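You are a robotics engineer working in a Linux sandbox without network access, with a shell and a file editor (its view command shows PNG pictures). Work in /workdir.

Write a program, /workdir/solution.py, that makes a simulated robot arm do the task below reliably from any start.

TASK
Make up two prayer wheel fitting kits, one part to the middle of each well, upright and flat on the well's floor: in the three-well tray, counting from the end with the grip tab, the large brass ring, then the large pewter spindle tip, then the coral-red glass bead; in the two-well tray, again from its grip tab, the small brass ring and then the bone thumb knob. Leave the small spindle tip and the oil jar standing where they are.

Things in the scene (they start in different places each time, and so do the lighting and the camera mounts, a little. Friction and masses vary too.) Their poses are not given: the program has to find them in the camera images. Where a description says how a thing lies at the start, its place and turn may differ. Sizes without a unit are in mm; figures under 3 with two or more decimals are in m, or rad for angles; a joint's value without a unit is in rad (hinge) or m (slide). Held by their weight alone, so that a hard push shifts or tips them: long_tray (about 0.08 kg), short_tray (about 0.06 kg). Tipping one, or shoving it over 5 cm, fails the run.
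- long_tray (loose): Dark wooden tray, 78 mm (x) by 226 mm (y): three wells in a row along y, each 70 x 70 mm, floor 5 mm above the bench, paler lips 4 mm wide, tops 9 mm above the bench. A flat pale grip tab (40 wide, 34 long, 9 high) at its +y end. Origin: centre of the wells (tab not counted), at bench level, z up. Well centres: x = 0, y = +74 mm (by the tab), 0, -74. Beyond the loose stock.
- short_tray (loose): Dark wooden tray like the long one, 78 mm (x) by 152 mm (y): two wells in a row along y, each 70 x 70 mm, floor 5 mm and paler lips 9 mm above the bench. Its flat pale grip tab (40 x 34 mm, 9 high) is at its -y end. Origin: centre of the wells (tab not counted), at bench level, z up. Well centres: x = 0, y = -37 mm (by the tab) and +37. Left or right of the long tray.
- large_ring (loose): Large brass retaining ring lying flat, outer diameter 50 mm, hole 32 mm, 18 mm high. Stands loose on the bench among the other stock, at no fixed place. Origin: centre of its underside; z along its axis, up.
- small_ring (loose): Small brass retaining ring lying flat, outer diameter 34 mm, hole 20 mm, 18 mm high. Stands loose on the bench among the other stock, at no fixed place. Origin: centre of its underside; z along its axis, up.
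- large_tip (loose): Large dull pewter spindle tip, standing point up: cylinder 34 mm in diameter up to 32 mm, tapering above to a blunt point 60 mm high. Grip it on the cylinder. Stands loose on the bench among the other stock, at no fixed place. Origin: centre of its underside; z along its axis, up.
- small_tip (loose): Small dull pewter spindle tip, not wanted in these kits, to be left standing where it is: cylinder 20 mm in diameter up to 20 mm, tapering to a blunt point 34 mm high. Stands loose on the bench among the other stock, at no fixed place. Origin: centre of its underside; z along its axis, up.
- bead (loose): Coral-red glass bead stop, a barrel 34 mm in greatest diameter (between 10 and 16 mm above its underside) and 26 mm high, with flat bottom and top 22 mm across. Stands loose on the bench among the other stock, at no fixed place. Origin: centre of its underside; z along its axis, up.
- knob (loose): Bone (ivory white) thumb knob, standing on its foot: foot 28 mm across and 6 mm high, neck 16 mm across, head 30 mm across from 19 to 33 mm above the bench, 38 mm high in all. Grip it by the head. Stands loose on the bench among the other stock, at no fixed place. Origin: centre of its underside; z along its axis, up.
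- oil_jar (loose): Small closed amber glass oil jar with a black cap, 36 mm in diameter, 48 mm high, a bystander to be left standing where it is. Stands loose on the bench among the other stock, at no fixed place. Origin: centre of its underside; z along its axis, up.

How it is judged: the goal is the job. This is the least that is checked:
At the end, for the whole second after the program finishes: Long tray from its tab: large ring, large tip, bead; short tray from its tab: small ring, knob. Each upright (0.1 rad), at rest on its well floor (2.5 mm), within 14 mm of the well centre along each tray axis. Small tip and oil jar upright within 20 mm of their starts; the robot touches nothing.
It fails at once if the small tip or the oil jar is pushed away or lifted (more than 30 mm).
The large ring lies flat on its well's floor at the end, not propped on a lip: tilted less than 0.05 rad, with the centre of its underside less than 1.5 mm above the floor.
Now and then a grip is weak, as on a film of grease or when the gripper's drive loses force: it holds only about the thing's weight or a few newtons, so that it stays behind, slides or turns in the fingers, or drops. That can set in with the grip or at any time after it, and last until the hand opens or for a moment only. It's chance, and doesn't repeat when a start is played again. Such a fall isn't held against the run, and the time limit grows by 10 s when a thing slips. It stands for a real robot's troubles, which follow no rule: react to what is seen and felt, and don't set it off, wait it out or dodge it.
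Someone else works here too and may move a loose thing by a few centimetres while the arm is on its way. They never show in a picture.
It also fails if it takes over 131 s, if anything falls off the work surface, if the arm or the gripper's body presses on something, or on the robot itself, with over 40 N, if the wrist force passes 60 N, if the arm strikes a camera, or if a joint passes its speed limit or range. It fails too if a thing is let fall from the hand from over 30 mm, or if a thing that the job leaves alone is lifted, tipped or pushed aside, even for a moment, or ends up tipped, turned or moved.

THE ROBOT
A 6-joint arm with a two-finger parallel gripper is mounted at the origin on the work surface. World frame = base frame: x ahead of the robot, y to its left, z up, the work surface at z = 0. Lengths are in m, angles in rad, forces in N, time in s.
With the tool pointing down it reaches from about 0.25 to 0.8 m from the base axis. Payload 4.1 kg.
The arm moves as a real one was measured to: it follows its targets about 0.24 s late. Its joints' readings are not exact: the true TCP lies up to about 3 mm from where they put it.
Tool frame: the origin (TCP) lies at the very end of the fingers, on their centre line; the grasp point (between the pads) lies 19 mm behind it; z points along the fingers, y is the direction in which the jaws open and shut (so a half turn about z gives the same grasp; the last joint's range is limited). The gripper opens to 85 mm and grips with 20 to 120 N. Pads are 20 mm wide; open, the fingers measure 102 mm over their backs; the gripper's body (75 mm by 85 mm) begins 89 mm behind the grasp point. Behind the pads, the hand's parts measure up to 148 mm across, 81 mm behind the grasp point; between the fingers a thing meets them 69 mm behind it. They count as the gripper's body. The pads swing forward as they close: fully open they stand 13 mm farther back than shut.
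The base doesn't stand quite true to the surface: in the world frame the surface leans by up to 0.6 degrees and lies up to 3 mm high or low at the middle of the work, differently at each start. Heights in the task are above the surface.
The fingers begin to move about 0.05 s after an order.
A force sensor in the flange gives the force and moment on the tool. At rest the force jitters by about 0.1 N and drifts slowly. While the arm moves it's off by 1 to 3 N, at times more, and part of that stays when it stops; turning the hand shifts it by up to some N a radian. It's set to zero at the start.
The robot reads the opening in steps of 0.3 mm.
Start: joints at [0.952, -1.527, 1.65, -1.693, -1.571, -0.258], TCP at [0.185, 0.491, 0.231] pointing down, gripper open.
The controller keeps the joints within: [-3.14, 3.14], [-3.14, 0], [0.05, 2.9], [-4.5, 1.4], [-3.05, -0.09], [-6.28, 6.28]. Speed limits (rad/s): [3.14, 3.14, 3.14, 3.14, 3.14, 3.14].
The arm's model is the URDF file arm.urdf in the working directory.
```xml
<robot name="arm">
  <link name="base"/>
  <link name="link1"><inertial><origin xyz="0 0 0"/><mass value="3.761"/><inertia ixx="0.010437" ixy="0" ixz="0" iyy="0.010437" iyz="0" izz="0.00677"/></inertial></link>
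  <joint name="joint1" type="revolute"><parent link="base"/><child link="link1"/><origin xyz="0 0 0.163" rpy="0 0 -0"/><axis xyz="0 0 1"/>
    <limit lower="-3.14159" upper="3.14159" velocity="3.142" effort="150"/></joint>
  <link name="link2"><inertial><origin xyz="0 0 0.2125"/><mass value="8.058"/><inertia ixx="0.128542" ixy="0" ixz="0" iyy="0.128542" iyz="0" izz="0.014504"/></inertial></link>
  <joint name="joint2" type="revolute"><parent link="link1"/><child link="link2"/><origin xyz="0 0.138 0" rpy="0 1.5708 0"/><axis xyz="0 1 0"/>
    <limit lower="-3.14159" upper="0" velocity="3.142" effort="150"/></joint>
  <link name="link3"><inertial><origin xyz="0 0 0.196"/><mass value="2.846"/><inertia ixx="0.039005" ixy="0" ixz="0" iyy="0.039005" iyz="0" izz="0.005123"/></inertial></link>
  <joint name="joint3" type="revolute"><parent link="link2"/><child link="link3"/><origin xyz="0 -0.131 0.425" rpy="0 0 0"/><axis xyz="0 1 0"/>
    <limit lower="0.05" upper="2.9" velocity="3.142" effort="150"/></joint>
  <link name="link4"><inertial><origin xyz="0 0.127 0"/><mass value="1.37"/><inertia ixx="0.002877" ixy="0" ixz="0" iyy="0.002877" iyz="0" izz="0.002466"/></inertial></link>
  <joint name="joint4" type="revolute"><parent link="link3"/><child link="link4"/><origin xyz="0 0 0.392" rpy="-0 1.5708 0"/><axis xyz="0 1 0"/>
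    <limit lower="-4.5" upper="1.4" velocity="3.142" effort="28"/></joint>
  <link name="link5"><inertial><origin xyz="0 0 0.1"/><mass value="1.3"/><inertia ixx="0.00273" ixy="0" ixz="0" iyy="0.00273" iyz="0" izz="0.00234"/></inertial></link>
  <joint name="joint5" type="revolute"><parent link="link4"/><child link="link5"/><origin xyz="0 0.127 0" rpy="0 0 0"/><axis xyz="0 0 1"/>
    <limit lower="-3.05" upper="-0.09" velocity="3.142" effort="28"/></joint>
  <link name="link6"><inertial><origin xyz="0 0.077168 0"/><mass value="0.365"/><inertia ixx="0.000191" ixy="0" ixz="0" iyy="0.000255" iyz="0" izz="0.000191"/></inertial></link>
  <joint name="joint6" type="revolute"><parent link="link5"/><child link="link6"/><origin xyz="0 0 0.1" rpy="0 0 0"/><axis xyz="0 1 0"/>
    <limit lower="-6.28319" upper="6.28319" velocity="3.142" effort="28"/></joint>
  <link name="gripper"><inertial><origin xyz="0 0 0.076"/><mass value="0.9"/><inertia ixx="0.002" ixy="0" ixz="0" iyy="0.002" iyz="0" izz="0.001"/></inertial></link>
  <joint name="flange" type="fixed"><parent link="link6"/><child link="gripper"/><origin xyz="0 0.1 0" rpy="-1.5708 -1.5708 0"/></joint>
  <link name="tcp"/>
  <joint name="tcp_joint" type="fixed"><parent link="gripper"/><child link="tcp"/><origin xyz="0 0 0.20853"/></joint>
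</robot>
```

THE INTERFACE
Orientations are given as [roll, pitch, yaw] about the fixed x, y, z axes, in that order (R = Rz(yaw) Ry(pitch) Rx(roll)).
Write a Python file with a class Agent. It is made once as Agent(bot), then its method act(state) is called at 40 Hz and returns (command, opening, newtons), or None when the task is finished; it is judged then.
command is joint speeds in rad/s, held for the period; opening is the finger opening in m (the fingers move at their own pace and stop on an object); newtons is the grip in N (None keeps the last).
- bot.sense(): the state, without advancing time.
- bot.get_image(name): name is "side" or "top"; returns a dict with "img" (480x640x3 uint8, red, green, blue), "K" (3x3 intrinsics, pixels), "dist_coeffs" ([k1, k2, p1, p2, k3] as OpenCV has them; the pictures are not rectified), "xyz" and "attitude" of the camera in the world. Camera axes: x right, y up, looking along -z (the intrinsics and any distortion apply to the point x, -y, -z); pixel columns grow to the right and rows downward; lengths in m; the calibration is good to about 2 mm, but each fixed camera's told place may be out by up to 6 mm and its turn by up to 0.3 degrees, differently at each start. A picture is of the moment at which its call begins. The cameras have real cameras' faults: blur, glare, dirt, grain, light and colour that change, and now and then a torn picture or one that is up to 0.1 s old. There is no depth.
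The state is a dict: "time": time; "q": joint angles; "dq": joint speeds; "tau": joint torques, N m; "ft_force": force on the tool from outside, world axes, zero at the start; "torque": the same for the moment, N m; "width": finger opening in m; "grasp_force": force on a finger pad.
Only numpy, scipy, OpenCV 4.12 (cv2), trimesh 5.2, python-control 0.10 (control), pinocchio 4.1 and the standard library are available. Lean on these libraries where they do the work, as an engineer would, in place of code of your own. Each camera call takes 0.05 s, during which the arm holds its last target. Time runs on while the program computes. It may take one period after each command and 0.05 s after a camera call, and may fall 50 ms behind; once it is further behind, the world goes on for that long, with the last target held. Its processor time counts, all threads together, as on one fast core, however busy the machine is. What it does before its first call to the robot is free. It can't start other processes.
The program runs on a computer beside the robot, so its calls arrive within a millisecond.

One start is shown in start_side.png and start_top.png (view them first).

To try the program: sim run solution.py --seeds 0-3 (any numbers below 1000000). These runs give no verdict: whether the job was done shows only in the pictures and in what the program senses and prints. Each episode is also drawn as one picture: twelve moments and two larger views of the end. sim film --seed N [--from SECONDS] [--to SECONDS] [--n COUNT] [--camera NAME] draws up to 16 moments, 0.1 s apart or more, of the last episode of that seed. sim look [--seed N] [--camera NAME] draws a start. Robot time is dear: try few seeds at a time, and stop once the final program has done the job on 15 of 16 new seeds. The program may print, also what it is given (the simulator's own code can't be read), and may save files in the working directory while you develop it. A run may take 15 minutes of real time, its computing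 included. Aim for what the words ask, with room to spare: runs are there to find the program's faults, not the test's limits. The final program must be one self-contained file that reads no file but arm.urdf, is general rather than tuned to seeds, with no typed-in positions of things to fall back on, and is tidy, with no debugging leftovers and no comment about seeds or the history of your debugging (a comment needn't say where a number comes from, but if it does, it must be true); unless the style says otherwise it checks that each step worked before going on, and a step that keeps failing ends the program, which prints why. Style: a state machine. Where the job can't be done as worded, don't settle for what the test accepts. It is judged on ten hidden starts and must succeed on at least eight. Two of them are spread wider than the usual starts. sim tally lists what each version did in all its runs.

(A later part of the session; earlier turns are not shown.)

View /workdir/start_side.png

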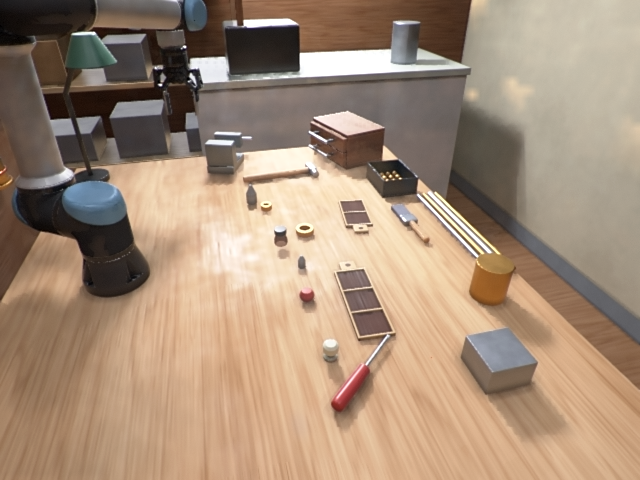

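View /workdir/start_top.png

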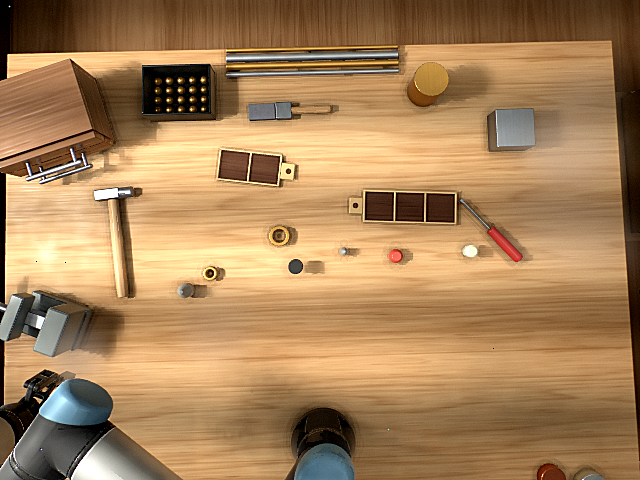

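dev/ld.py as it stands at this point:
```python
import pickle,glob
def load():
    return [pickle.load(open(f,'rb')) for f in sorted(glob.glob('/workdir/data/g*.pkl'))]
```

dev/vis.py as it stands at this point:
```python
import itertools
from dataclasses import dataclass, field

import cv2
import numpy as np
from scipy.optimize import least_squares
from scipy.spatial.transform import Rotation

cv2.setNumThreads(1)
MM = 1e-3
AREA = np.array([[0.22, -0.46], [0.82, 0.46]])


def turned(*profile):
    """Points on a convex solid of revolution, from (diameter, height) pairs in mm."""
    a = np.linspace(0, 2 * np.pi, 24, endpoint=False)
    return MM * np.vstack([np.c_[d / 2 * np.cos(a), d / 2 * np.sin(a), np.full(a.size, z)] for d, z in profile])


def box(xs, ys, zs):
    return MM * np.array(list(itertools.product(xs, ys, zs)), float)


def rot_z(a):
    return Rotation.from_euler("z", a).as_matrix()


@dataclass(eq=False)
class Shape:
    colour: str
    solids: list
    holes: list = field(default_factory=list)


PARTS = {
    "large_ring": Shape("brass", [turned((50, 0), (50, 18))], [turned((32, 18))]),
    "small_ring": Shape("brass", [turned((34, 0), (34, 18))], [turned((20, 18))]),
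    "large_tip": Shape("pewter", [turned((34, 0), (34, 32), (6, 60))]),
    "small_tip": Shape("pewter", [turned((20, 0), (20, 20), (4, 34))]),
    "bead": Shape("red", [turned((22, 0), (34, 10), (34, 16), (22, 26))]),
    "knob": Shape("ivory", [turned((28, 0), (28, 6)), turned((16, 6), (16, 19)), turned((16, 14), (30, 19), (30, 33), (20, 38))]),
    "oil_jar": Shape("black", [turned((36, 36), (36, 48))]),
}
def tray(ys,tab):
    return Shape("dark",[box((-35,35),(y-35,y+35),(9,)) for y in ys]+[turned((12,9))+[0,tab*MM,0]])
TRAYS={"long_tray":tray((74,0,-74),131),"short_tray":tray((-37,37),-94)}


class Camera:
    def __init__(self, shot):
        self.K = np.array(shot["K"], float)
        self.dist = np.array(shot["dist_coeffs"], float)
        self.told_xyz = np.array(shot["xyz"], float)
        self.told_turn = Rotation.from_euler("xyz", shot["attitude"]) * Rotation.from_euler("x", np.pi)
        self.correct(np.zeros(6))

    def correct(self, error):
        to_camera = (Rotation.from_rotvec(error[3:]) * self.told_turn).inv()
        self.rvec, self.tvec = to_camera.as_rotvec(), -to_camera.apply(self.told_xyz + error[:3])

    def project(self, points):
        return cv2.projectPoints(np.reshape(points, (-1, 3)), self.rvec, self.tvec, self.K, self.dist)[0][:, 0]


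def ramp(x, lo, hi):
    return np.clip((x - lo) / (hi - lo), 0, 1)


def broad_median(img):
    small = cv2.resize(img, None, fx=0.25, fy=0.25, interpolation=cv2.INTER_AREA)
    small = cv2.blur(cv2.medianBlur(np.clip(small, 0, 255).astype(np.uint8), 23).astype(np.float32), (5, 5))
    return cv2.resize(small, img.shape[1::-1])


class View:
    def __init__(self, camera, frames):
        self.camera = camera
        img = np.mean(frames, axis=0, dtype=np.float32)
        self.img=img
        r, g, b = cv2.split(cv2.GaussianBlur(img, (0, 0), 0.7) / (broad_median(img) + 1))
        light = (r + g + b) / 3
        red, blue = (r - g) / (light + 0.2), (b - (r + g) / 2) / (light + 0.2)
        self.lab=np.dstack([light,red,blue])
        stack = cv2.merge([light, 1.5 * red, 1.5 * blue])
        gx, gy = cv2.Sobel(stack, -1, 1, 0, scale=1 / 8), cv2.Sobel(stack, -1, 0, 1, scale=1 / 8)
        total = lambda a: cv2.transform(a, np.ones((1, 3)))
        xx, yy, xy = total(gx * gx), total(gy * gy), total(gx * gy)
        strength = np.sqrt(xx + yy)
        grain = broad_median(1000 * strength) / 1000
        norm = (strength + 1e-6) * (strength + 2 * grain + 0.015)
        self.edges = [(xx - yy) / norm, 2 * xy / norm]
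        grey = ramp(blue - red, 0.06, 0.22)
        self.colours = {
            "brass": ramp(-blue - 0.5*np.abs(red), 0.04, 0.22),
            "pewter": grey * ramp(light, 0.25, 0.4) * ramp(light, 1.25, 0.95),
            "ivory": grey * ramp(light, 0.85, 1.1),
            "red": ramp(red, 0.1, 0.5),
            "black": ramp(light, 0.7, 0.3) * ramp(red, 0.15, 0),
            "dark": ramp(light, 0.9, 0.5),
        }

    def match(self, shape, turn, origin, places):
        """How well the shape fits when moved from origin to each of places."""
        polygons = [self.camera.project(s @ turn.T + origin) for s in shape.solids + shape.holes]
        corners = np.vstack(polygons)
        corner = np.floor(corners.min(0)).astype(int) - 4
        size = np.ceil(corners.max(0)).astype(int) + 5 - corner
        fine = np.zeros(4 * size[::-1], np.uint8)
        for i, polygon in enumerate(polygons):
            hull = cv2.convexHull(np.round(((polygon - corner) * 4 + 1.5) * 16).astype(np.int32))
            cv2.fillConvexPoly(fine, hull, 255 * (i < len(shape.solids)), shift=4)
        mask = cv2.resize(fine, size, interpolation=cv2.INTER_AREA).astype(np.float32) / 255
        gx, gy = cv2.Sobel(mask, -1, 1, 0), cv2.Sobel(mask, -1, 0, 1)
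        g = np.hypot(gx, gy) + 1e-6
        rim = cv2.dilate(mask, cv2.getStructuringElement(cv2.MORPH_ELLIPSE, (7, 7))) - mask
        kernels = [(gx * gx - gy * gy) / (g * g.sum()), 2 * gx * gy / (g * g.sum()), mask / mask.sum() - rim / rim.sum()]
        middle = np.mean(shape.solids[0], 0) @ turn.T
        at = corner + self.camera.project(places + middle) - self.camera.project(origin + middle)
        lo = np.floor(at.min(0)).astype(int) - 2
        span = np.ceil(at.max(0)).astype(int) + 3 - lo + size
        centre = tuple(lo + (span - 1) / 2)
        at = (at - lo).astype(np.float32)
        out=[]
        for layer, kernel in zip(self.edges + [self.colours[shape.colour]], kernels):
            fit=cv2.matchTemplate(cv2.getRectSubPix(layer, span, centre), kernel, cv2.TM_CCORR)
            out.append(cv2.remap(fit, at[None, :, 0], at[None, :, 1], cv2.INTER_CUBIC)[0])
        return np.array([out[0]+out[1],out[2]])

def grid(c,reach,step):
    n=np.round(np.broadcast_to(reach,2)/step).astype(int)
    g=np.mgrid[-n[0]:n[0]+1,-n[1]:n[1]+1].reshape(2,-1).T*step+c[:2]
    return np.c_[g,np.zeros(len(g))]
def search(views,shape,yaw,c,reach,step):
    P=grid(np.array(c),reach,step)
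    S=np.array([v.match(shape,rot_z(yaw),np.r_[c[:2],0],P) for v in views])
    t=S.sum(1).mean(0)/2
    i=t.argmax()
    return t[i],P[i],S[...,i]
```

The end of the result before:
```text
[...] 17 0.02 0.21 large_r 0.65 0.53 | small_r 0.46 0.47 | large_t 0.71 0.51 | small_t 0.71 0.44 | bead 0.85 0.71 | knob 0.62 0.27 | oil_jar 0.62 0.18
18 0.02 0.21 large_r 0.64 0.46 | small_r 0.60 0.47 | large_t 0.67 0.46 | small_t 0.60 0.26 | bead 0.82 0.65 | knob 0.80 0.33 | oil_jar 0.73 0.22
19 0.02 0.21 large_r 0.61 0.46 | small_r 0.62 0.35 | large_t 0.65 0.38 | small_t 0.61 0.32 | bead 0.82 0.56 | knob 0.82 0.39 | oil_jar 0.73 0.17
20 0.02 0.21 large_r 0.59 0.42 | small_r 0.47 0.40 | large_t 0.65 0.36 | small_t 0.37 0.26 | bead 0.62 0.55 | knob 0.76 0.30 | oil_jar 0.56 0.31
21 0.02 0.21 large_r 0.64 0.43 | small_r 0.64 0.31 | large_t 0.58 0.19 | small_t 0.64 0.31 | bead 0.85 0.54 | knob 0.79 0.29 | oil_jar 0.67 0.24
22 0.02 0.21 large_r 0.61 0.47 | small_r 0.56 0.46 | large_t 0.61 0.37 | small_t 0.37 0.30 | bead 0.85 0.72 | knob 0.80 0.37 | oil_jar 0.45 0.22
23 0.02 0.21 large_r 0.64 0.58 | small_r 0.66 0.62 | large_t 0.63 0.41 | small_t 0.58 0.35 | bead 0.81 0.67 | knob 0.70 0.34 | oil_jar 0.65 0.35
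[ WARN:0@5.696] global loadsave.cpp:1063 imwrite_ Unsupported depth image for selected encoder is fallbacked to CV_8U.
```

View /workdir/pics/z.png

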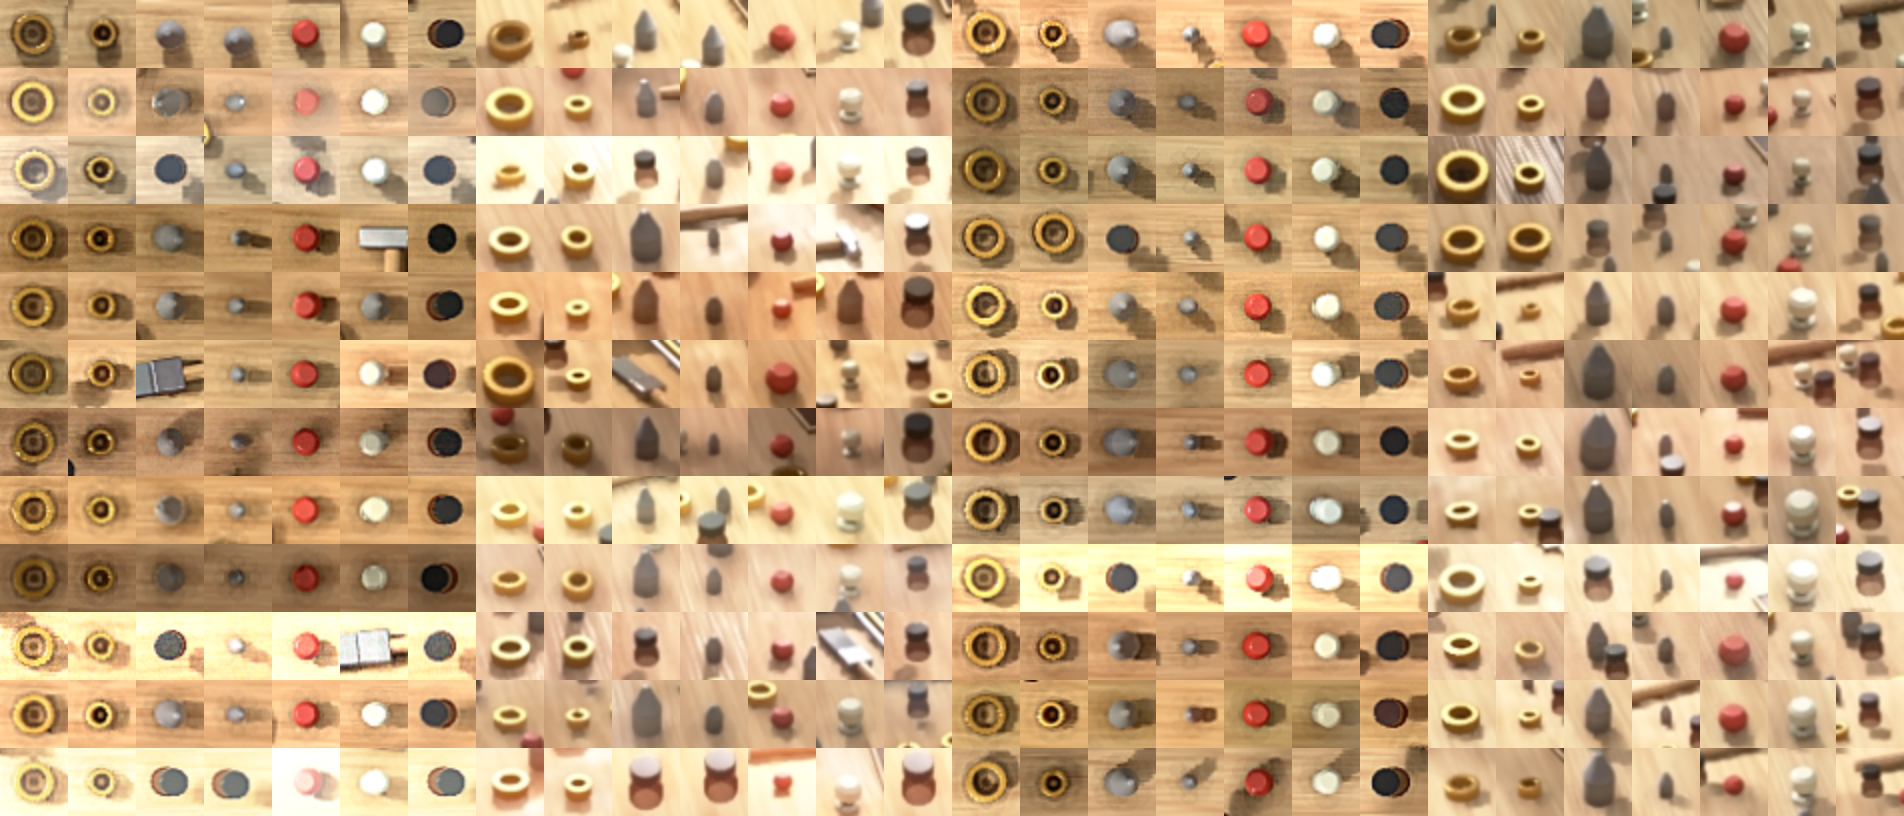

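```bash
cd /workdir; cat > dev/t2.py <<'E'
from vis import *
from ld import load
import time,pickle
D=load(); res=[]; ims=[]
PARTS['oil_jar']=Shape('dark',[turned((34,38),(34,48)),turned((36,0),(36,30),(28,38))])
for k,d in enumerate(D):
    V=[View(Camera(d[0][c]),[f[c]['img'] for f in d]) for c in('top','side')]
    R={}
    for n in ['bead','large_ring','small_ring','oil_jar','large_tip','knob','small_tip']:
        s=PARTS[n]; c=[]
        for x in np.arange(.32,.61,.07):
            for y in np.arange(-.35,.38,.07):
                c.append(search(V[:1],s,0,[x,y],.035,.002))
        c=[a for a in c if all(np.linalg.norm(a[1]-r[0][1])>.035 for r in R.values())]
        c.sort(key=lambda a:-a[0])
        o=[]
        for a in c[:6]:
            A=search(V[:1],s,0,a[1],.005,.001);B=search(V[1:],s,0,a[1],.02,.001)
            o.append((A[0]+B[0]+A[2][0,0]+2*B[2][0,0],A,B))
        o.sort(key=lambda a:-a[0]); R[n]=o[0][1:]
    print(k,' | '.join(f"{np.round(o[0][1][:2],2)}{np.round((o[1][1]-o[0][1])[:2]*1e3).astype(int)}" for n,o in R.items()))
    row=[]
    for vi in (0,1):
      for n,o in R.items():
        u=V[vi].camera.project(o[vi][1]+[0,0,.02])[0]
        row.append(cv2.resize(cv2.getRectSubPix(V[vi].img,(34,34),tuple(u)),(68,68))[...,::-1])
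    ims.append(np.hstack(row)); res.append(R)
cv2.imwrite('/workdir/pics/z.png',np.hstack([np.vstack(ims[:12]),np.vstack(ims[12:])]).astype(np.uint8))
pickle.dump(res,open('/workdir/data/r1.pk','wb'))
E
python3 dev/t2.py
```

View /workdir/pics/z.png

```text
0 [ 0.43 -0.08][  5 -16] | [ 0.37 -0.21][  5 -16] | [0.35 0.29][  6 -17] | [ 0.43 -0.24][  4 -15] | [0.52 0.15][  3 -20] | [0.47 0.09][  6 -14] | [0.43 0.34][  4 -20]
1 [0.44 0.03][-5 -1] | [ 0.43 -0.27][-5 -4] | [ 0.43 -0.06][-5 -1] | [0.43 0.19][-5  6] | [ 0.54 -0.07][-6 -1] | [ 0.46 -0.34][-4 -9] | [0.51 0.13][-9 -9]
2 [0.48 0.1 ][-2  1] | [0.54 0.28][-1  5] | [ 0.5  -0.28][-3 -7] | [0.43 0.14][-1  6] | [0.55 0.13][-1  4] | [ 0.47 -0.09][-1  0] | [ 0.45 -0.33][-2 -7]
3 [0.5  0.11][-2  3] | [ 0.52 -0.12][-3  3] | [ 0.52 -0.31][-4  0] | [0.41 0.04][-2  6] | [ 0.37 -0.26][-2  1] | [0.33 0.28][-3  6] | [0.43 0.32][-4 -8]
4 [0.34 0.34][-2  6] | [ 0.47 -0.02][ 0 -6] | [0.4  0.11][0 2] | [ 0.5  -0.29][3 1] | [ 0.51 -0.09][ 2 -1] | [0.54 0.31][-4 21] | [ 0.44 -0.23][3 0]
5 [ 0.5  -0.31][-2 -3] | [ 0.45 -0.38][-1 -1] | [0.44 0.08][ 0 -9] | [0.42 0.15][ 0 -8] | [0.49 0.37][-2 -5] | [0.48 0.27][ -1 -13] | [ 0.44 -0.12][ 0 -7]
6 [0.51 0.04][ 6 10] | [ 0.5  -0.04][ 5 10] | [ 0.48 -0.27][ 4 10] | [ 0.44 -0.22][ 5 12] | [0.43 0.02][ 5 12] | [0.37 0.24][ 6 16] | [0.42 0.23][ 8 10]
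7 [0.49 0.02][-2  6] | [0.45 0.08][-4  3] | [ 0.41 -0.1 ][-3  4] | [ 0.43 -0.19][-3  5] | [0.51 0.33][-3  7] | [ 0.55 -0.28][-2  6] | [ 0.46 -0.12][-21 -20]
8 [0.42 0.09][-2 -9] | [0.52 0.13][ -3 -13] | [ 0.47 -0.31][-2 -4] | [0.44 0.29][-2 -9] | [ 0.46 -0.09][-1 -7] | [ 0.5 -0. ][-1 -2] | [ 0.44 -0.17][-1 -7]
9 [0.5  0.11][-14  -4] | [ 0.47 -0.03][-12  -1] | [ 0.43 -0.25][-10  -1] | [0.4  0.14][-13   1] | [0.52 0.04][-14  -5] | [0.5  0.33][-14  -1] | [ 0.44 -0.18][-12  -3]
10 [0.52 0.1 ][ 0 16] | [0.51 0.18][-2 17] | [0.44 0.16][-2 19] | [0.47 0.3 ][-2 19] | [ 0.39 -0.22][ 0 10] | [ 0.45 -0.16][ 0 13] | [ 0.45 -0.31][0 9]
11 [0.38 0.36][  4 -14] | [0.44 0.01][ 5 -5] | [ 0.42 -0.11][7 2] | [ 0.4  -0.31][8 3] | [0.49 0.06][ 6 -3] | [ 0.51 -0.26][14 19] | [0.42 0.17][14  7]
12 [ 0.55 -0.3 ][-4  4] | [0.42 0.07][-8  2] | [ 0.49 -0.1 ][-6  4] | [0.42 0.33][-11   1] | [ 0.46 -0.3 ][-4  4] | [0.46 0.2 ][-7  6] | [0.48 0.11][-9  3]
13 [0.39 0.25][-7  1] | [ 0.46 -0.21][-9 -6] | [ 0.45 -0.07][-7  0] | [ 0.38 -0.01][-7  4] | [0.46 0.04][-8 -1] | [0.45 0.27][-6  3] | [ 0.43 -0.31][-8 -1]
14 [0.54 0.1 ][ -2 -10] | [ 0.49 -0.29][-1 12] | [0.44 0.02][ 3 12] | [ 0.4  -0.39][ 2 -2] | [ 0.43 -0.08][-1 -9] | [0.45 0.27][ -1 -11] | [0.47 0.11][-2 -9]
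15 [ 0.45 -0.06][-2 -9] | [ 0.42 -0.2 ][-3 -9] | [0.48 0.  ][ 2 18] | [0.46 0.17][-2 -5] | [ 0.5  -0.13][-3 -8] | [0.46 0.1 ][ -4 -17] | [ 0.61 -0.25][-9  3]
16 [ 0.54 -0.13][5 7] | [0.46 0.15][3 2] | [0.51 0.33][1 1] | [0.43 0.22][2 8] | [ 0.46 -0.03][4 7] | [ 0.49 -0.3 ][6 9] | [ 0.43 -0.3 ][5 7]
17 [ 0.46 -0.1 ][ 4 -6] | [0.42 0.1 ][  3 -10] | [0.39 0.3 ][ 1 -4] | [0.48 0.23][4 0] | [ 0.43 -0.31][ 3 -9] | [0.46 0.29][2 4] | [ 0.49 -0.3 ][ 4 -7]
18 [0.36 0.34][-3 -4] | [0.43 0.2 ][ -5 -15] | [ 0.55 -0.01][-3 -2] | [ 0.46 -0.01][-3 -2] | [ 0.44 -0.39][ -4 -15] | [ 0.4  -0.19][-4 -3] | [0.47 0.08][-3 -3]
19 [ 0.42 -0.01][ 1 -1] | [0.34 0.24][  0 -10] | [0.46 0.1 ][-3 -4] | [0.47 0.03][ 1 -1] | [ 0.37 -0.21][2 2] | [ 0.34 -0.05][  0 -19] | [0.59 0.2 ][3 2]
20 [0.53 0.35][-1 15] | [ 0.43 -0.23][0 7] | [0.51 0.05][ 1 14] | [ 0.45 -0.12][ 0 11] | [0.46 0.16][-2 11] | [ 0.49 -0.37][0 6] | [0.39 0.22][-3  9]
21 [ 0.5  -0.29][-8 -7] | [0.46 0.06][ -9 -21] | [ 0.56 -0.22][-10  -7] | [0.44 0.18][ -9 -11] | [0.42 0.25][ -8 -20] | [ 0.49 -0.05][-8 -9] | [ 0.5  -0.14][ -8 -11]
22 [ 0.46 -0.23][-5  4] | [ 0.44 -0.04][-7 -5] | [0.42 0.2 ][-10  -1] | [0.48 0.23][-9  3] | [ 0.52 -0.1 ][-7  1] | [ 0.36 -0.28][-4  6] | [0.44 0.33][-11  -9]
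23 [0.48 0.27][-2  3] | [0.44 0.08][-2  3] | [0.56 0.05][0 3] | [0.43 0.32][-2 10] | [ 0.42 -0.28][1 5] | [ 0.44 -0.2 ][1 9] | [ 0.44 -0.08][1 5]
```

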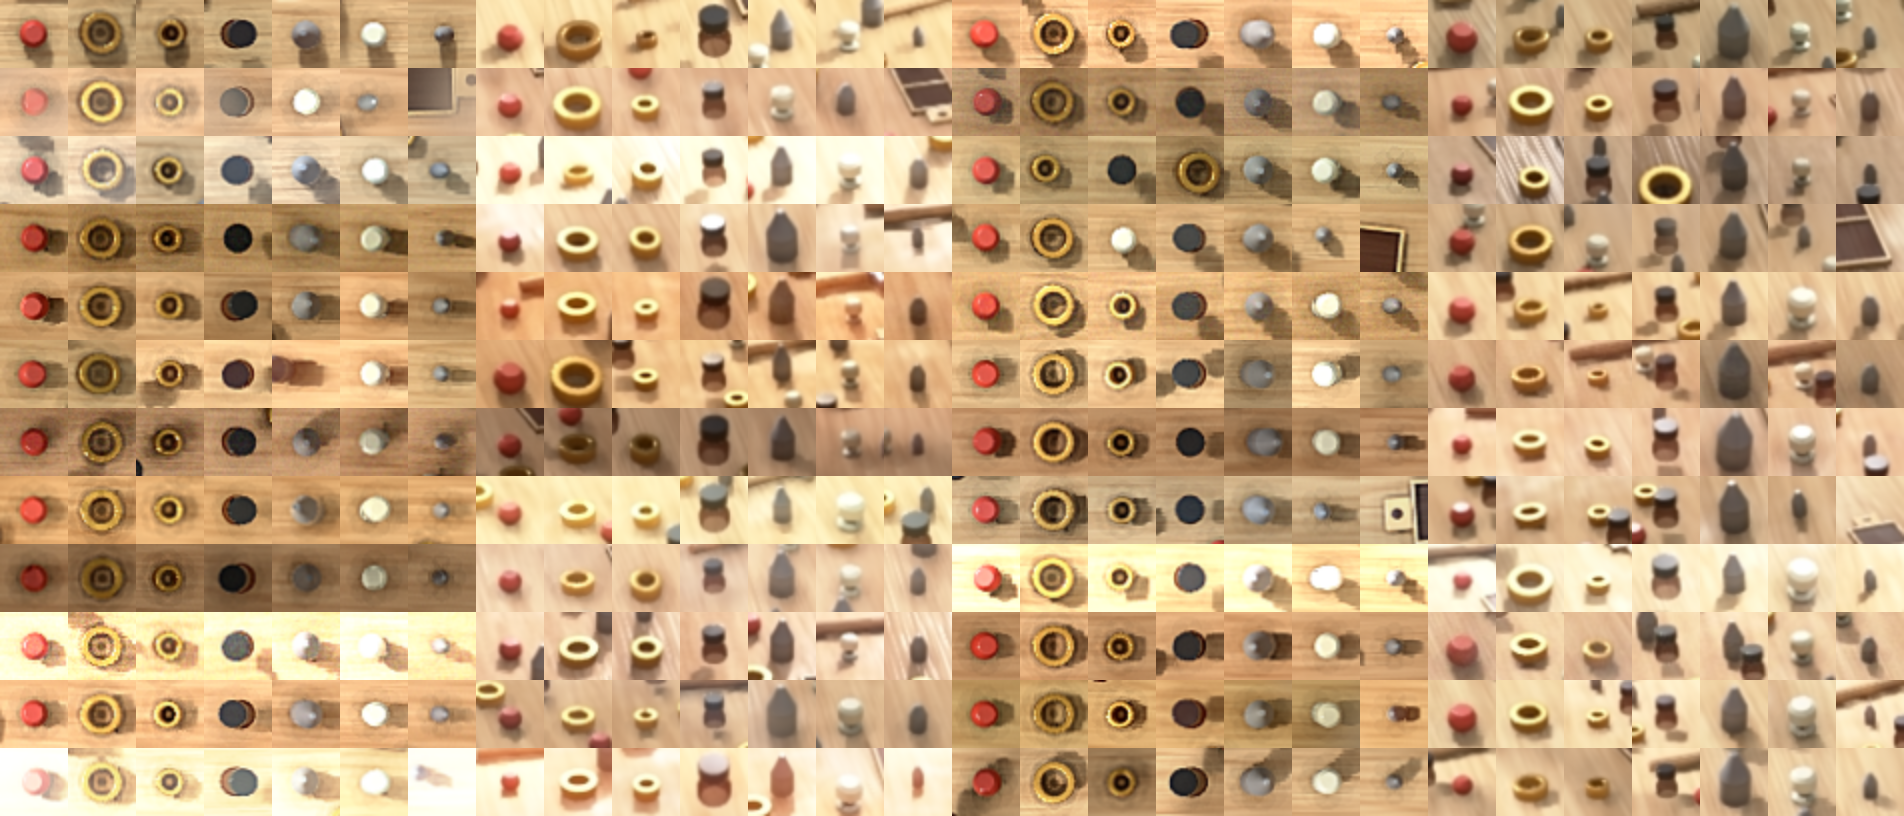

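```bash
cd /workdir; cat > dev/vis.py <<'E'
import itertools
from dataclasses import dataclass, field, replace

import cv2
import numpy as np
from scipy.optimize import least_squares
from scipy.spatial.transform import Rotation

cv2.setNumThreads(1)

MM = 1e-3
UP = np.array([0.0, 0.0, 1.0])
CAMERAS = ("top", "side")
SEARCH_AREA = np.array([[0.20, -0.48], [0.80, 0.48]])  # the bench within the arm's reach


# ---------------------------------------------------------------- the things

def turned(*profile):
    """Points on a convex solid of revolution, from (diameter, height) pairs in mm."""
    a = np.linspace(0, 2 * np.pi, 24, endpoint=False)
    return MM * np.vstack([np.c_[d / 2 * np.cos(a), d / 2 * np.sin(a), np.full(a.size, z)]
                           for d, z in profile])


def box(xs, ys, zs):
    """The corners of a box given in mm."""
    return MM * np.array(list(itertools.product(xs, ys, zs)), float)


def rot_z(angle):
    return Rotation.from_euler("z", angle).as_matrix()


@dataclass(eq=False)
class Shape:
    """What a thing looks like: convex solids less holes, and further outlines drawn on it."""
    material: str
    solids: list
    holes: list = field(default_factory=list)
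    marks: list = field(default_factory=list)


def ring(outer, inner):
    return Shape("brass", [turned((outer, 0), (outer, 18))], [turned((inner, 18))], [turned((outer, 18))])


def tray(wells, tab):
    end = 37 * len(wells) + 2
    floors = [box((-34.5, 34.5), (y - 34.5, y + 34.5), (7,)) for y in wells]
    spot = turned((12, 9)) + [0, tab * (end + 18) * MM, 0]
    return Shape("tray", floors + [spot], marks=[box((-20, 20), (tab * end, tab * (end + 34)), (9,))])


PARTS = {
    "large_ring": ring(50, 32),
    "small_ring": ring(34, 20),
    "large_tip": Shape("pewter", [turned((34, 0), (34, 32), (6, 60))]),
    "small_tip": Shape("pewter", [turned((20, 0), (20, 20), (4, 34))]),
    "bead": Shape("coral", [turned((22, 0), (34, 10), (34, 16), (22, 26))]),
    "knob": Shape("bone", [turned((16, 14), (30, 19), (30, 33), (18, 38)),
                           turned((16, 6), (16, 14)), turned((28, 0), (28, 6))]),
    "oil_jar": Shape("jar", [turned((34, 38), (34, 48)), turned((36, 0), (36, 30), (28, 38))],
                     marks=[turned((34, 38), (34, 48))]),
}
TRAYS = {"long_tray": tray((74, 0, -74), 1), "short_tray": tray((-37, 37), -1)}
SHAPES = {**TRAYS, **PARTS}

#LOOKS
LOOKS = {m:{c:np.array(w,float) for c in CAMERAS} for m,w in dict(
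 tray=[1,.5,0,0,0,0,0,0],brass=[1,0,0,0,0,0,0,.3],pewter=[1,.2,0,0,0,.3,0,0],coral=[1,0,0,0,.5,0,0,0],bone=[1,0,0,.2,0,0,.3,0],jar=[1,.3,.3,0,0,0,0,0],steel=[1,0,0,0,0,0,0,0]).items()}
#END

# ---------------------------------------------------------------- seeing

class Camera:
    """A camera as told, with a correction to its mount."""

    def __init__(self, name, shot):
        self.name = name
        self.K = np.array(shot["K"], float)
        self.distortion = np.array(shot["dist_coeffs"], float)
        self.told_place = np.array(shot["xyz"], float)
        self.told_turn = Rotation.from_euler("xyz", shot["attitude"]) * Rotation.from_euler("x", np.pi)
        self.correct(np.zeros(6))

    def correct(self, error):
        inverse = (Rotation.from_rotvec(error[3:]) * self.told_turn).inv()
        self.rvec, self.tvec = inverse.as_rotvec(), -inverse.apply(self.told_place + error[:3])

    def project(self, points):
        points = np.reshape(points, (-1, 3))
        return cv2.projectPoints(points, self.rvec, self.tvec, self.K, self.distortion)[0][:, 0]


def ramp(x, zero, one):
    return np.clip((x - zero) / (one - zero), 0, 1)


def broad_median(image):
    """The level of the bench around each pixel, with small things left out."""
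    small = cv2.resize(image, None, fx=0.25, fy=0.25, interpolation=cv2.INTER_AREA)
    small = cv2.medianBlur(np.clip(small, 0, 255).astype(np.uint8), 23)
    return cv2.resize(cv2.blur(small.astype(np.float32), (5, 5)), image.shape[1::-1])


def paint(polygons, corner, size):
    """The share of each pixel of a window that convex polygons cover."""
    fine = np.zeros(4 * size[::-1], np.uint8)
    for polygon in polygons:
        hull = cv2.convexHull(np.round(16 * (4 * (polygon - corner) + 1.5)).astype(np.int32))
        cv2.fillConvexPoly(fine, hull, 255, shift=4)
    return cv2.resize(fine, size, interpolation=cv2.INTER_AREA).astype(np.float32) / 255


def outline(mask):
    """A mask's edges as doubled-angle vectors, which ignore which side is the brighter."""
    gx, gy = cv2.Sobel(mask, -1, 1, 0), cv2.Sobel(mask, -1, 0, 1)
    return np.array([gx * gx - gy * gy, 2 * gx * gy]) / (np.hypot(gx, gy) + 1e-6)


class View:
    """A picture, reduced to edges and to colours relative to the bench."""

    def __init__(self, camera, frames):
        self.camera = camera
        image = np.mean(frames, axis=0, dtype=np.float32)
        r, g, b = cv2.split(cv2.GaussianBlur(image, (0, 0), 0.7) / (broad_median(image) + 1))
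        light = (r + g + b) / 3
        red, blue = (r - g) / (light + 0.2), (b - (r + g) / 2) / (light + 0.2)
        stack = cv2.merge([light, 1.5 * red, 1.5 * blue])
        gx, gy = cv2.Sobel(stack, -1, 1, 0, scale=1 / 8), cv2.Sobel(stack, -1, 0, 1, scale=1 / 8)
        xx, yy, xy = (cv2.transform(a, np.ones((1, 3))) for a in (gx * gx, gy * gy, gx * gy))
        strength = np.sqrt(xx + yy)
        grain = broad_median(1000 * strength) / 1000
        scale = (strength + 1e-6) * (strength + 2 * grain + 0.015)
        self.edges = [(xx - yy) / scale, 2 * xy / scale]
        grey = ramp(blue - red, 0.02, 0.2)
        self.colours = np.dstack([
            ramp(light, 0.95, 0.55), ramp(light, 0.55, 0.25), ramp(light, 1.0, 1.25),
            ramp(red, 0.04, 0.4), grey * ramp(light, 1.1, 0.8), grey * ramp(light, 0.8, 1.1),
            ramp(-blue - np.abs(red) / 2, 0.02, 0.22)])

    def match(self, shape, turn, origin, places, raw=False):
        """Score the shape, drawn as it would look at origin, at each of the places near it."""
        project = self.camera.project
        solids, holes, marks = ([project(points @ turn.T + origin) for points in group]
                                for group in (shape.solids, shape.holes, shape.marks))
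        pixels = np.vstack(solids + marks)
        corner = np.floor(pixels.min(0)).astype(int) - 4
        size = np.ceil(pixels.max(0)).astype(int) + 5 - corner
        whole = paint(solids, corner, size)
        body = whole * (1 - paint(holes, corner, size))
        rim = cv2.dilate(whole, cv2.getStructuringElement(cv2.MORPH_ELLIPSE, (7, 7))) - whole
        edges = outline(body) + outline(paint(marks, corner, size))
        edges /= np.hypot(*edges).sum()
        contrast = body / body.sum() - rim / rim.sum()

        middle = turn @ shape.solids[0].mean(0)
        at = corner + project(places + middle) - project(origin + middle)
        first = np.floor(at.min(0)).astype(int) - 2
        span = np.ceil(at.max(0)).astype(int) + 3 - first + size
        window = np.ix_(np.clip(first[1] + np.arange(span[1]), 0, self.colours.shape[0] - 1),
                        np.clip(first[0] + np.arange(span[0]), 0, self.colours.shape[1] - 1))
        weights = np.float32(LOOKS[shape.material][self.camera.name])
        fit = weights[0] * sum(cv2.matchTemplate(layer[window], kernel, cv2.TM_CCORR)
                               for layer, kernel in zip(self.edges, edges))
        fit += cv2.matchTemplate(self.colours[window] @ weights[1:], contrast, cv2.TM_CCORR)
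        at = np.float32(at - first)[None]
        if raw:
            F=[sum(cv2.matchTemplate(layer[window], kernel, cv2.TM_CCORR) for layer, kernel in zip(self.edges, edges))]+[cv2.matchTemplate(np.ascontiguousarray(self.colours[window][...,i]), contrast, cv2.TM_CCORR) for i in range(7)]
            return np.array([cv2.remap(f, at, None, cv2.INTER_CUBIC)[0] for f in F]).T
        return cv2.remap(fit, at, None, cv2.INTER_CUBIC)[0]


@dataclass
class Sighting:
    score: float
    place: np.ndarray  # of the thing's origin
    yaw: float = 0.0


def best(sightings):
    return max(sightings, key=lambda s: s.score)


def square(reach, step):
    n = round(reach / step)
    return step * np.mgrid[-n:n + 1, -n:n + 1].reshape(2, -1).T


class Survey:
    """The cameras and the bench in the arm's frame, adjusted to all that has been measured."""

    SPREAD = np.array(2 * (3 * [0.0035] + 3 * [0.003]) + [0.003, 0.006, 0.006])
    MIDDLE = np.array([0.5, 0.0])

    def __init__(self, cameras):
        self.cameras = cameras
        self.errors = np.zeros(15)  # two camera mounts; the bench's height and two slopes
        self.ties = []      # (rough place on the bench, height, pixel in each camera)
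        self.targets = []   # (camera, known point, pixel)
        self.touches = []   # points on the bench, as felt

    def on_bench(self, xy, height=0.0):
        xy = np.asarray(xy)[..., :2]
        z = self.errors[12] + (xy - self.MIDDLE) @ self.errors[13:] + height
        return np.concatenate([xy, z[..., None]], axis=-1)

    def adjust(self):
        def residuals(x):
            self.errors = x[:15] * self.SPREAD
            for i, camera in enumerate(self.cameras):
                camera.correct(self.errors[6 * i:6 * i + 6])
            points = self.on_bench(rough + MM * x[15:].reshape(-1, 2), heights)
            misfit = [(camera.project(points) - pixels[:, i]).ravel() / 0.4
                      for i, camera in enumerate(self.cameras)]
            misfit += [(camera.project(point)[0] - pixel) / 0.5 for camera, point, pixel in self.targets]
            misfit = np.concatenate(misfit)
            felt = [(self.on_bench(point)[2] - point[2]) / (0.4 * MM) for point in self.touches]
            tamed = np.sign(misfit) * 2 * np.sqrt(np.log1p((misfit / 2) ** 2))  # Cauchy loss
            return np.concatenate([x[:15], felt, tamed if robust else misfit])

        rough, heights, pixels = map(np.array, zip(*self.ties))
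        x = np.r_[self.errors / self.SPREAD, np.zeros(rough.size)]
        for robust in (False, True):
            x = least_squares(residuals, x, ftol=1e-4, max_nfev=15).x
        return residuals(x)

    def tie(self, views, shape, seen, reach):
        """Note where each camera on its own sees a thing."""
        height = shape.solids[0][:, 2].mean()
        alone = [self.locate([view], shape, seen, reach) for view in views]
        pixels = [view.camera.project(s.place + height * UP)[0] for view, s in zip(views, alone)]
        self.ties.append((seen.place[:2], height, pixels))

    def scan(self, views, shape, near, reach, step):
        """The best place for a shape in a square about a sighting."""
        height = near.place[2] - self.on_bench(near.place)[2]
        places = self.on_bench(near.place[:2] + square(reach, step), height)
        scores = sum(view.match(shape, rot_z(near.yaw), near.place, places) for view in views)
        return replace(near, score=float(scores.max()), place=places[scores.argmax()])

    def locate(self, views, shape, near, reach):
        return self.scan(views, shape, self.scan(views, shape, near, reach, 2 * MM), 2 * MM, 0.4 * MM)

    def locate_tray(self, views, shape, near, reach):
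        for step, count in ((0.06, 3), (0.015, 3)):
            near = best(self.scan(views, shape, replace(near, yaw=near.yaw + step * i), reach, 2 * MM)
                        for i in range(-count, count + 1))
            reach = 6 * MM
        return self.locate(views, shape, near, 4 * MM)

    def find_trays(self, top):
        """Search the whole top view for the trays, at any turn."""
        found = {}
        centre = self.on_bench(SEARCH_AREA.mean(0))
        places = self.on_bench(centre[:2] + square(0.44, 5 * MM))
        places = places[(places[:, 0] > 0.3) & (places[:, 0] < SEARCH_AREA[1, 0])]
        for name, shape in TRAYS.items():
            rough = []
            for yaw in np.arange(-np.pi / 2, np.pi / 2, np.pi / 20):
                scores = top.match(shape, rot_z(yaw), centre, places)
                rough.append(Sighting(scores.max(), places[scores.argmax()], yaw))
            rough.sort(key=lambda s: -s.score)
            seen = best(self.locate_tray([top], shape, replace(s, yaw=s.yaw + flip), 12 * MM)
                        for s in rough[:2] for flip in (0, np.pi))
            found[name] = seen
            local = (places - seen.place) @ rot_z(seen.yaw)
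            places = places[(np.abs(local[:, 0]) > 0.06) | (np.abs(local[:, 1]) > 0.15)]
        return found
E
cat > dev/t3.py <<'E'
from vis import *
from ld import load
import time,pickle
np.set_printoptions(precision=2,suppress=True,linewidth=200)
D=load(); old=pickle.load(open('/workdir/data/r1.pk','rb')); res=[]; ims=[]
for k,d in enumerate(D):
    cams=[Camera(c,d[0][c]) for c in CAMERAS]; S=Survey(cams)
    V=[View(c,[f[c.name]['img'] for f in d]) for c in cams]
    t=time.process_time()
    T=S.find_trays(V[0]); t1=time.process_time()
    for n,s in T.items(): S.tie(V,TRAYS[n],s,.03)
    S.adjust(); t2=time.process_time()
    L={n:o[0][1] for n,o in old[k].items()}
    if k==1: L['small_tip'],L['knob'],L['large_tip']=L['knob'],L['large_tip'],np.array([.385,.40,0])
    if k==14: L['large_ring'],L['small_ring'],L['oil_jar']=L['oil_jar'],L['large_ring'],L['small_ring']
    if k==15: L['small_tip'],L['knob'],L['small_ring']=L['knob'],L['small_ring'],np.array([.555,.40,0])
    if k==19: L['small_tip'],L['knob']=L['knob'],np.array([.335,-.42,0])
    R={n:S.locate(V,PARTS[n],Sighting(0,S.on_bench(L[n])),.022) for n in PARTS}
    for n,s in R.items(): S.tie(V,PARTS[n],s,.008)
    r=S.adjust()
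    print(k,round(t1-t,2),round(t2-t1,2),[(round(s.score,2),round(float(s.yaw),2)) for s in T.values()],r[15+18:][1::2]*.4)
    R={n:S.locate(V,PARTS[n],s,.01) for n,s in R.items()}
    T={n:S.locate_tray(V,TRAYS[n],s,.015) for n,s in T.items()}
    row=[]
    for c in cams:
      for n,o in R.items():
        u=c.project(o.place+[0,0,.02])[0]
        row.append(cv2.resize(cv2.getRectSubPix(d[0][c.name]['img'],(34,34),tuple(u)),(68,68))[...,::-1])
    ims.append(np.hstack(row)); res.append((S.errors,{n:(s.place,s.yaw) for n,s in {**T,**R}.items()}))
cv2.imwrite('/workdir/pics/z.png',np.hstack([np.vstack(ims[:12]),np.vstack(ims[12:])]).astype(np.uint8))
pickle.dump(res,open('/workdir/data/lab.pk','wb'))
E
python3 dev/t3.py
```

View /workdir/pics/z.png

```text
0 0.66 0.04 [(1.02, 0.04), (1.02, -0.02)] [-0.22  0.4  -0.14  0.17 -0.52 -0.09  0.08  0.85 -0.23]
1 0.64 0.03 [(1.17, -0.01), (1.09, 0.02)] [-0.03  0.05  0.05 -0.06 -0.07 -0.23 -0.32  0.82  0.24]
2 0.62 0.03 [(1.05, -0.13), (1.03, -0.15)] [ 0.55  0.45 -0.37 -0.35 -0.19 -0.22 -0.24  0.29  0.34]
3 0.64 0.03 [(1.02, -0.04), (1.02, -0.03)] [ 0.43  0.59 -0.   -0.29 -0.08 -0.43 -0.29 -0.14  0.81]
4 0.61 0.03 [(1.07, 0.0), (1.07, 0.07)] [ 0.01  0.17  0.02  0.03 -0.7  -0.04 -0.18  0.77  0.06]
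5 0.63 0.03 [(1.08, -0.08), (1.04, 0.13)] [ 0.36  0.22  0.05 -0.16  0.3  -0.5  -0.   -0.66  0.06]
6 0.63 0.03 [(0.97, -0.01), (0.94, 0.16)] [ 0.31  0.03 -0.17 -0.12 -0.04 -0.35 -0.05  0.55  0.04]
7 0.61 0.03 [(1.09, 0.07), (1.08, 0.13)] [ 0.5   0.11  0.01  0.05 -0.09 -0.31 -0.2   0.16 -0.08]
8 0.62 0.03 [(0.97, -0.01), (0.96, 0.18)] [-0.03  0.2  -0.33  0.09 -0.22 -0.19 -0.15  0.88  0.14]
9 0.6 0.03 [(0.97, -0.14), (1.05, -0.05)] [-0.04  0.34  0.01  0.15 -0.38 -0.28 -0.33  0.25  0.22]
10 0.61 0.03 [(1.05, -0.1), (1.04, 0.1)] [ 0.07 -0.16 -0.3   0.12 -0.14 -0.18 -0.    0.39  0.44]
11 0.62 0.03 [(0.95, -0.14), (1.02, -0.11)] [ 0.2   0.33 -0.55 -0.28 -1.07  0.41  0.17 -0.05  0.07]
12 0.63 0.03 [(1.0, -0.15), (1.05, -0.15)] [ 0.16  0.52 -0.35 -0.05 -0.03 -0.34 -0.02  0.54 -0.22]
13 0.62 0.03 [(1.02, -0.19), (0.91, 0.18)] [ 0.13  0.16 -0.16  0.07 -0.35 -0.05 -0.24  0.08  0.35]
14 0.65 0.03 [(1.12, -0.06), (1.05, 0.09)] [ 0.39  0.21  0.05 -0.18 -0.03  0.11 -0.06 -0.1  -0.86]
15 0.64 0.03 [(1.08, -0.1), (1.08, -0.02)] [ 0.1   0.38 -0.23 -0.52 -0.25 -0.54  0.07  0.54  0.35]
16 0.64 0.03 [(0.99, 0.19), (1.03, 0.04)] [ 0.32  0.26 -0.36 -0.63 -0.1  -0.37 -0.12  0.55  0.4 ]
17 0.63 0.03 [(1.09, 0.07), (1.05, 0.04)] [ 0.39  0.12 -0.28 -0.41 -0.18 -0.03  0.02  0.62 -0.04]
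18 0.64 0.03 [(1.13, 0.01), (1.07, 0.14)] [ 0.22  0.42 -0.02 -0.05 -0.46  0.25 -0.49  0.34 -0.25]
19 0.62 0.03 [(1.14, 0.08), (1.11, 0.1)] [ 0.22  0.12 -0.34 -0.27 -0.28 -0.05 -0.06  0.19  0.38]
20 0.64 0.03 [(1.05, 0.05), (1.01, 0.08)] [ 0.34  0.73 -0.07  0.16 -0.12 -0.3  -0.09  0.01 -0.25]
21 0.64 0.03 [(1.11, -0.14), (1.07, -0.13)] [ 0.05  0.03 -0.1  -0.04 -0.51 -0.3   0.07  0.27  0.34]
22 0.61 0.03 [(1.1, 0.0), (1.09, 0.09)] [ 0.29  0.28 -0.26 -0.35 -0.63  0.76 -0.23  0.56 -0.2 ]
23 0.62 0.03 [(1.06, 0.14), (1.02, -0.13)] [ 0.09  0.25 -0.2  -0.5  -0.21 -0.13 -0.18  0.53  0.48]
```

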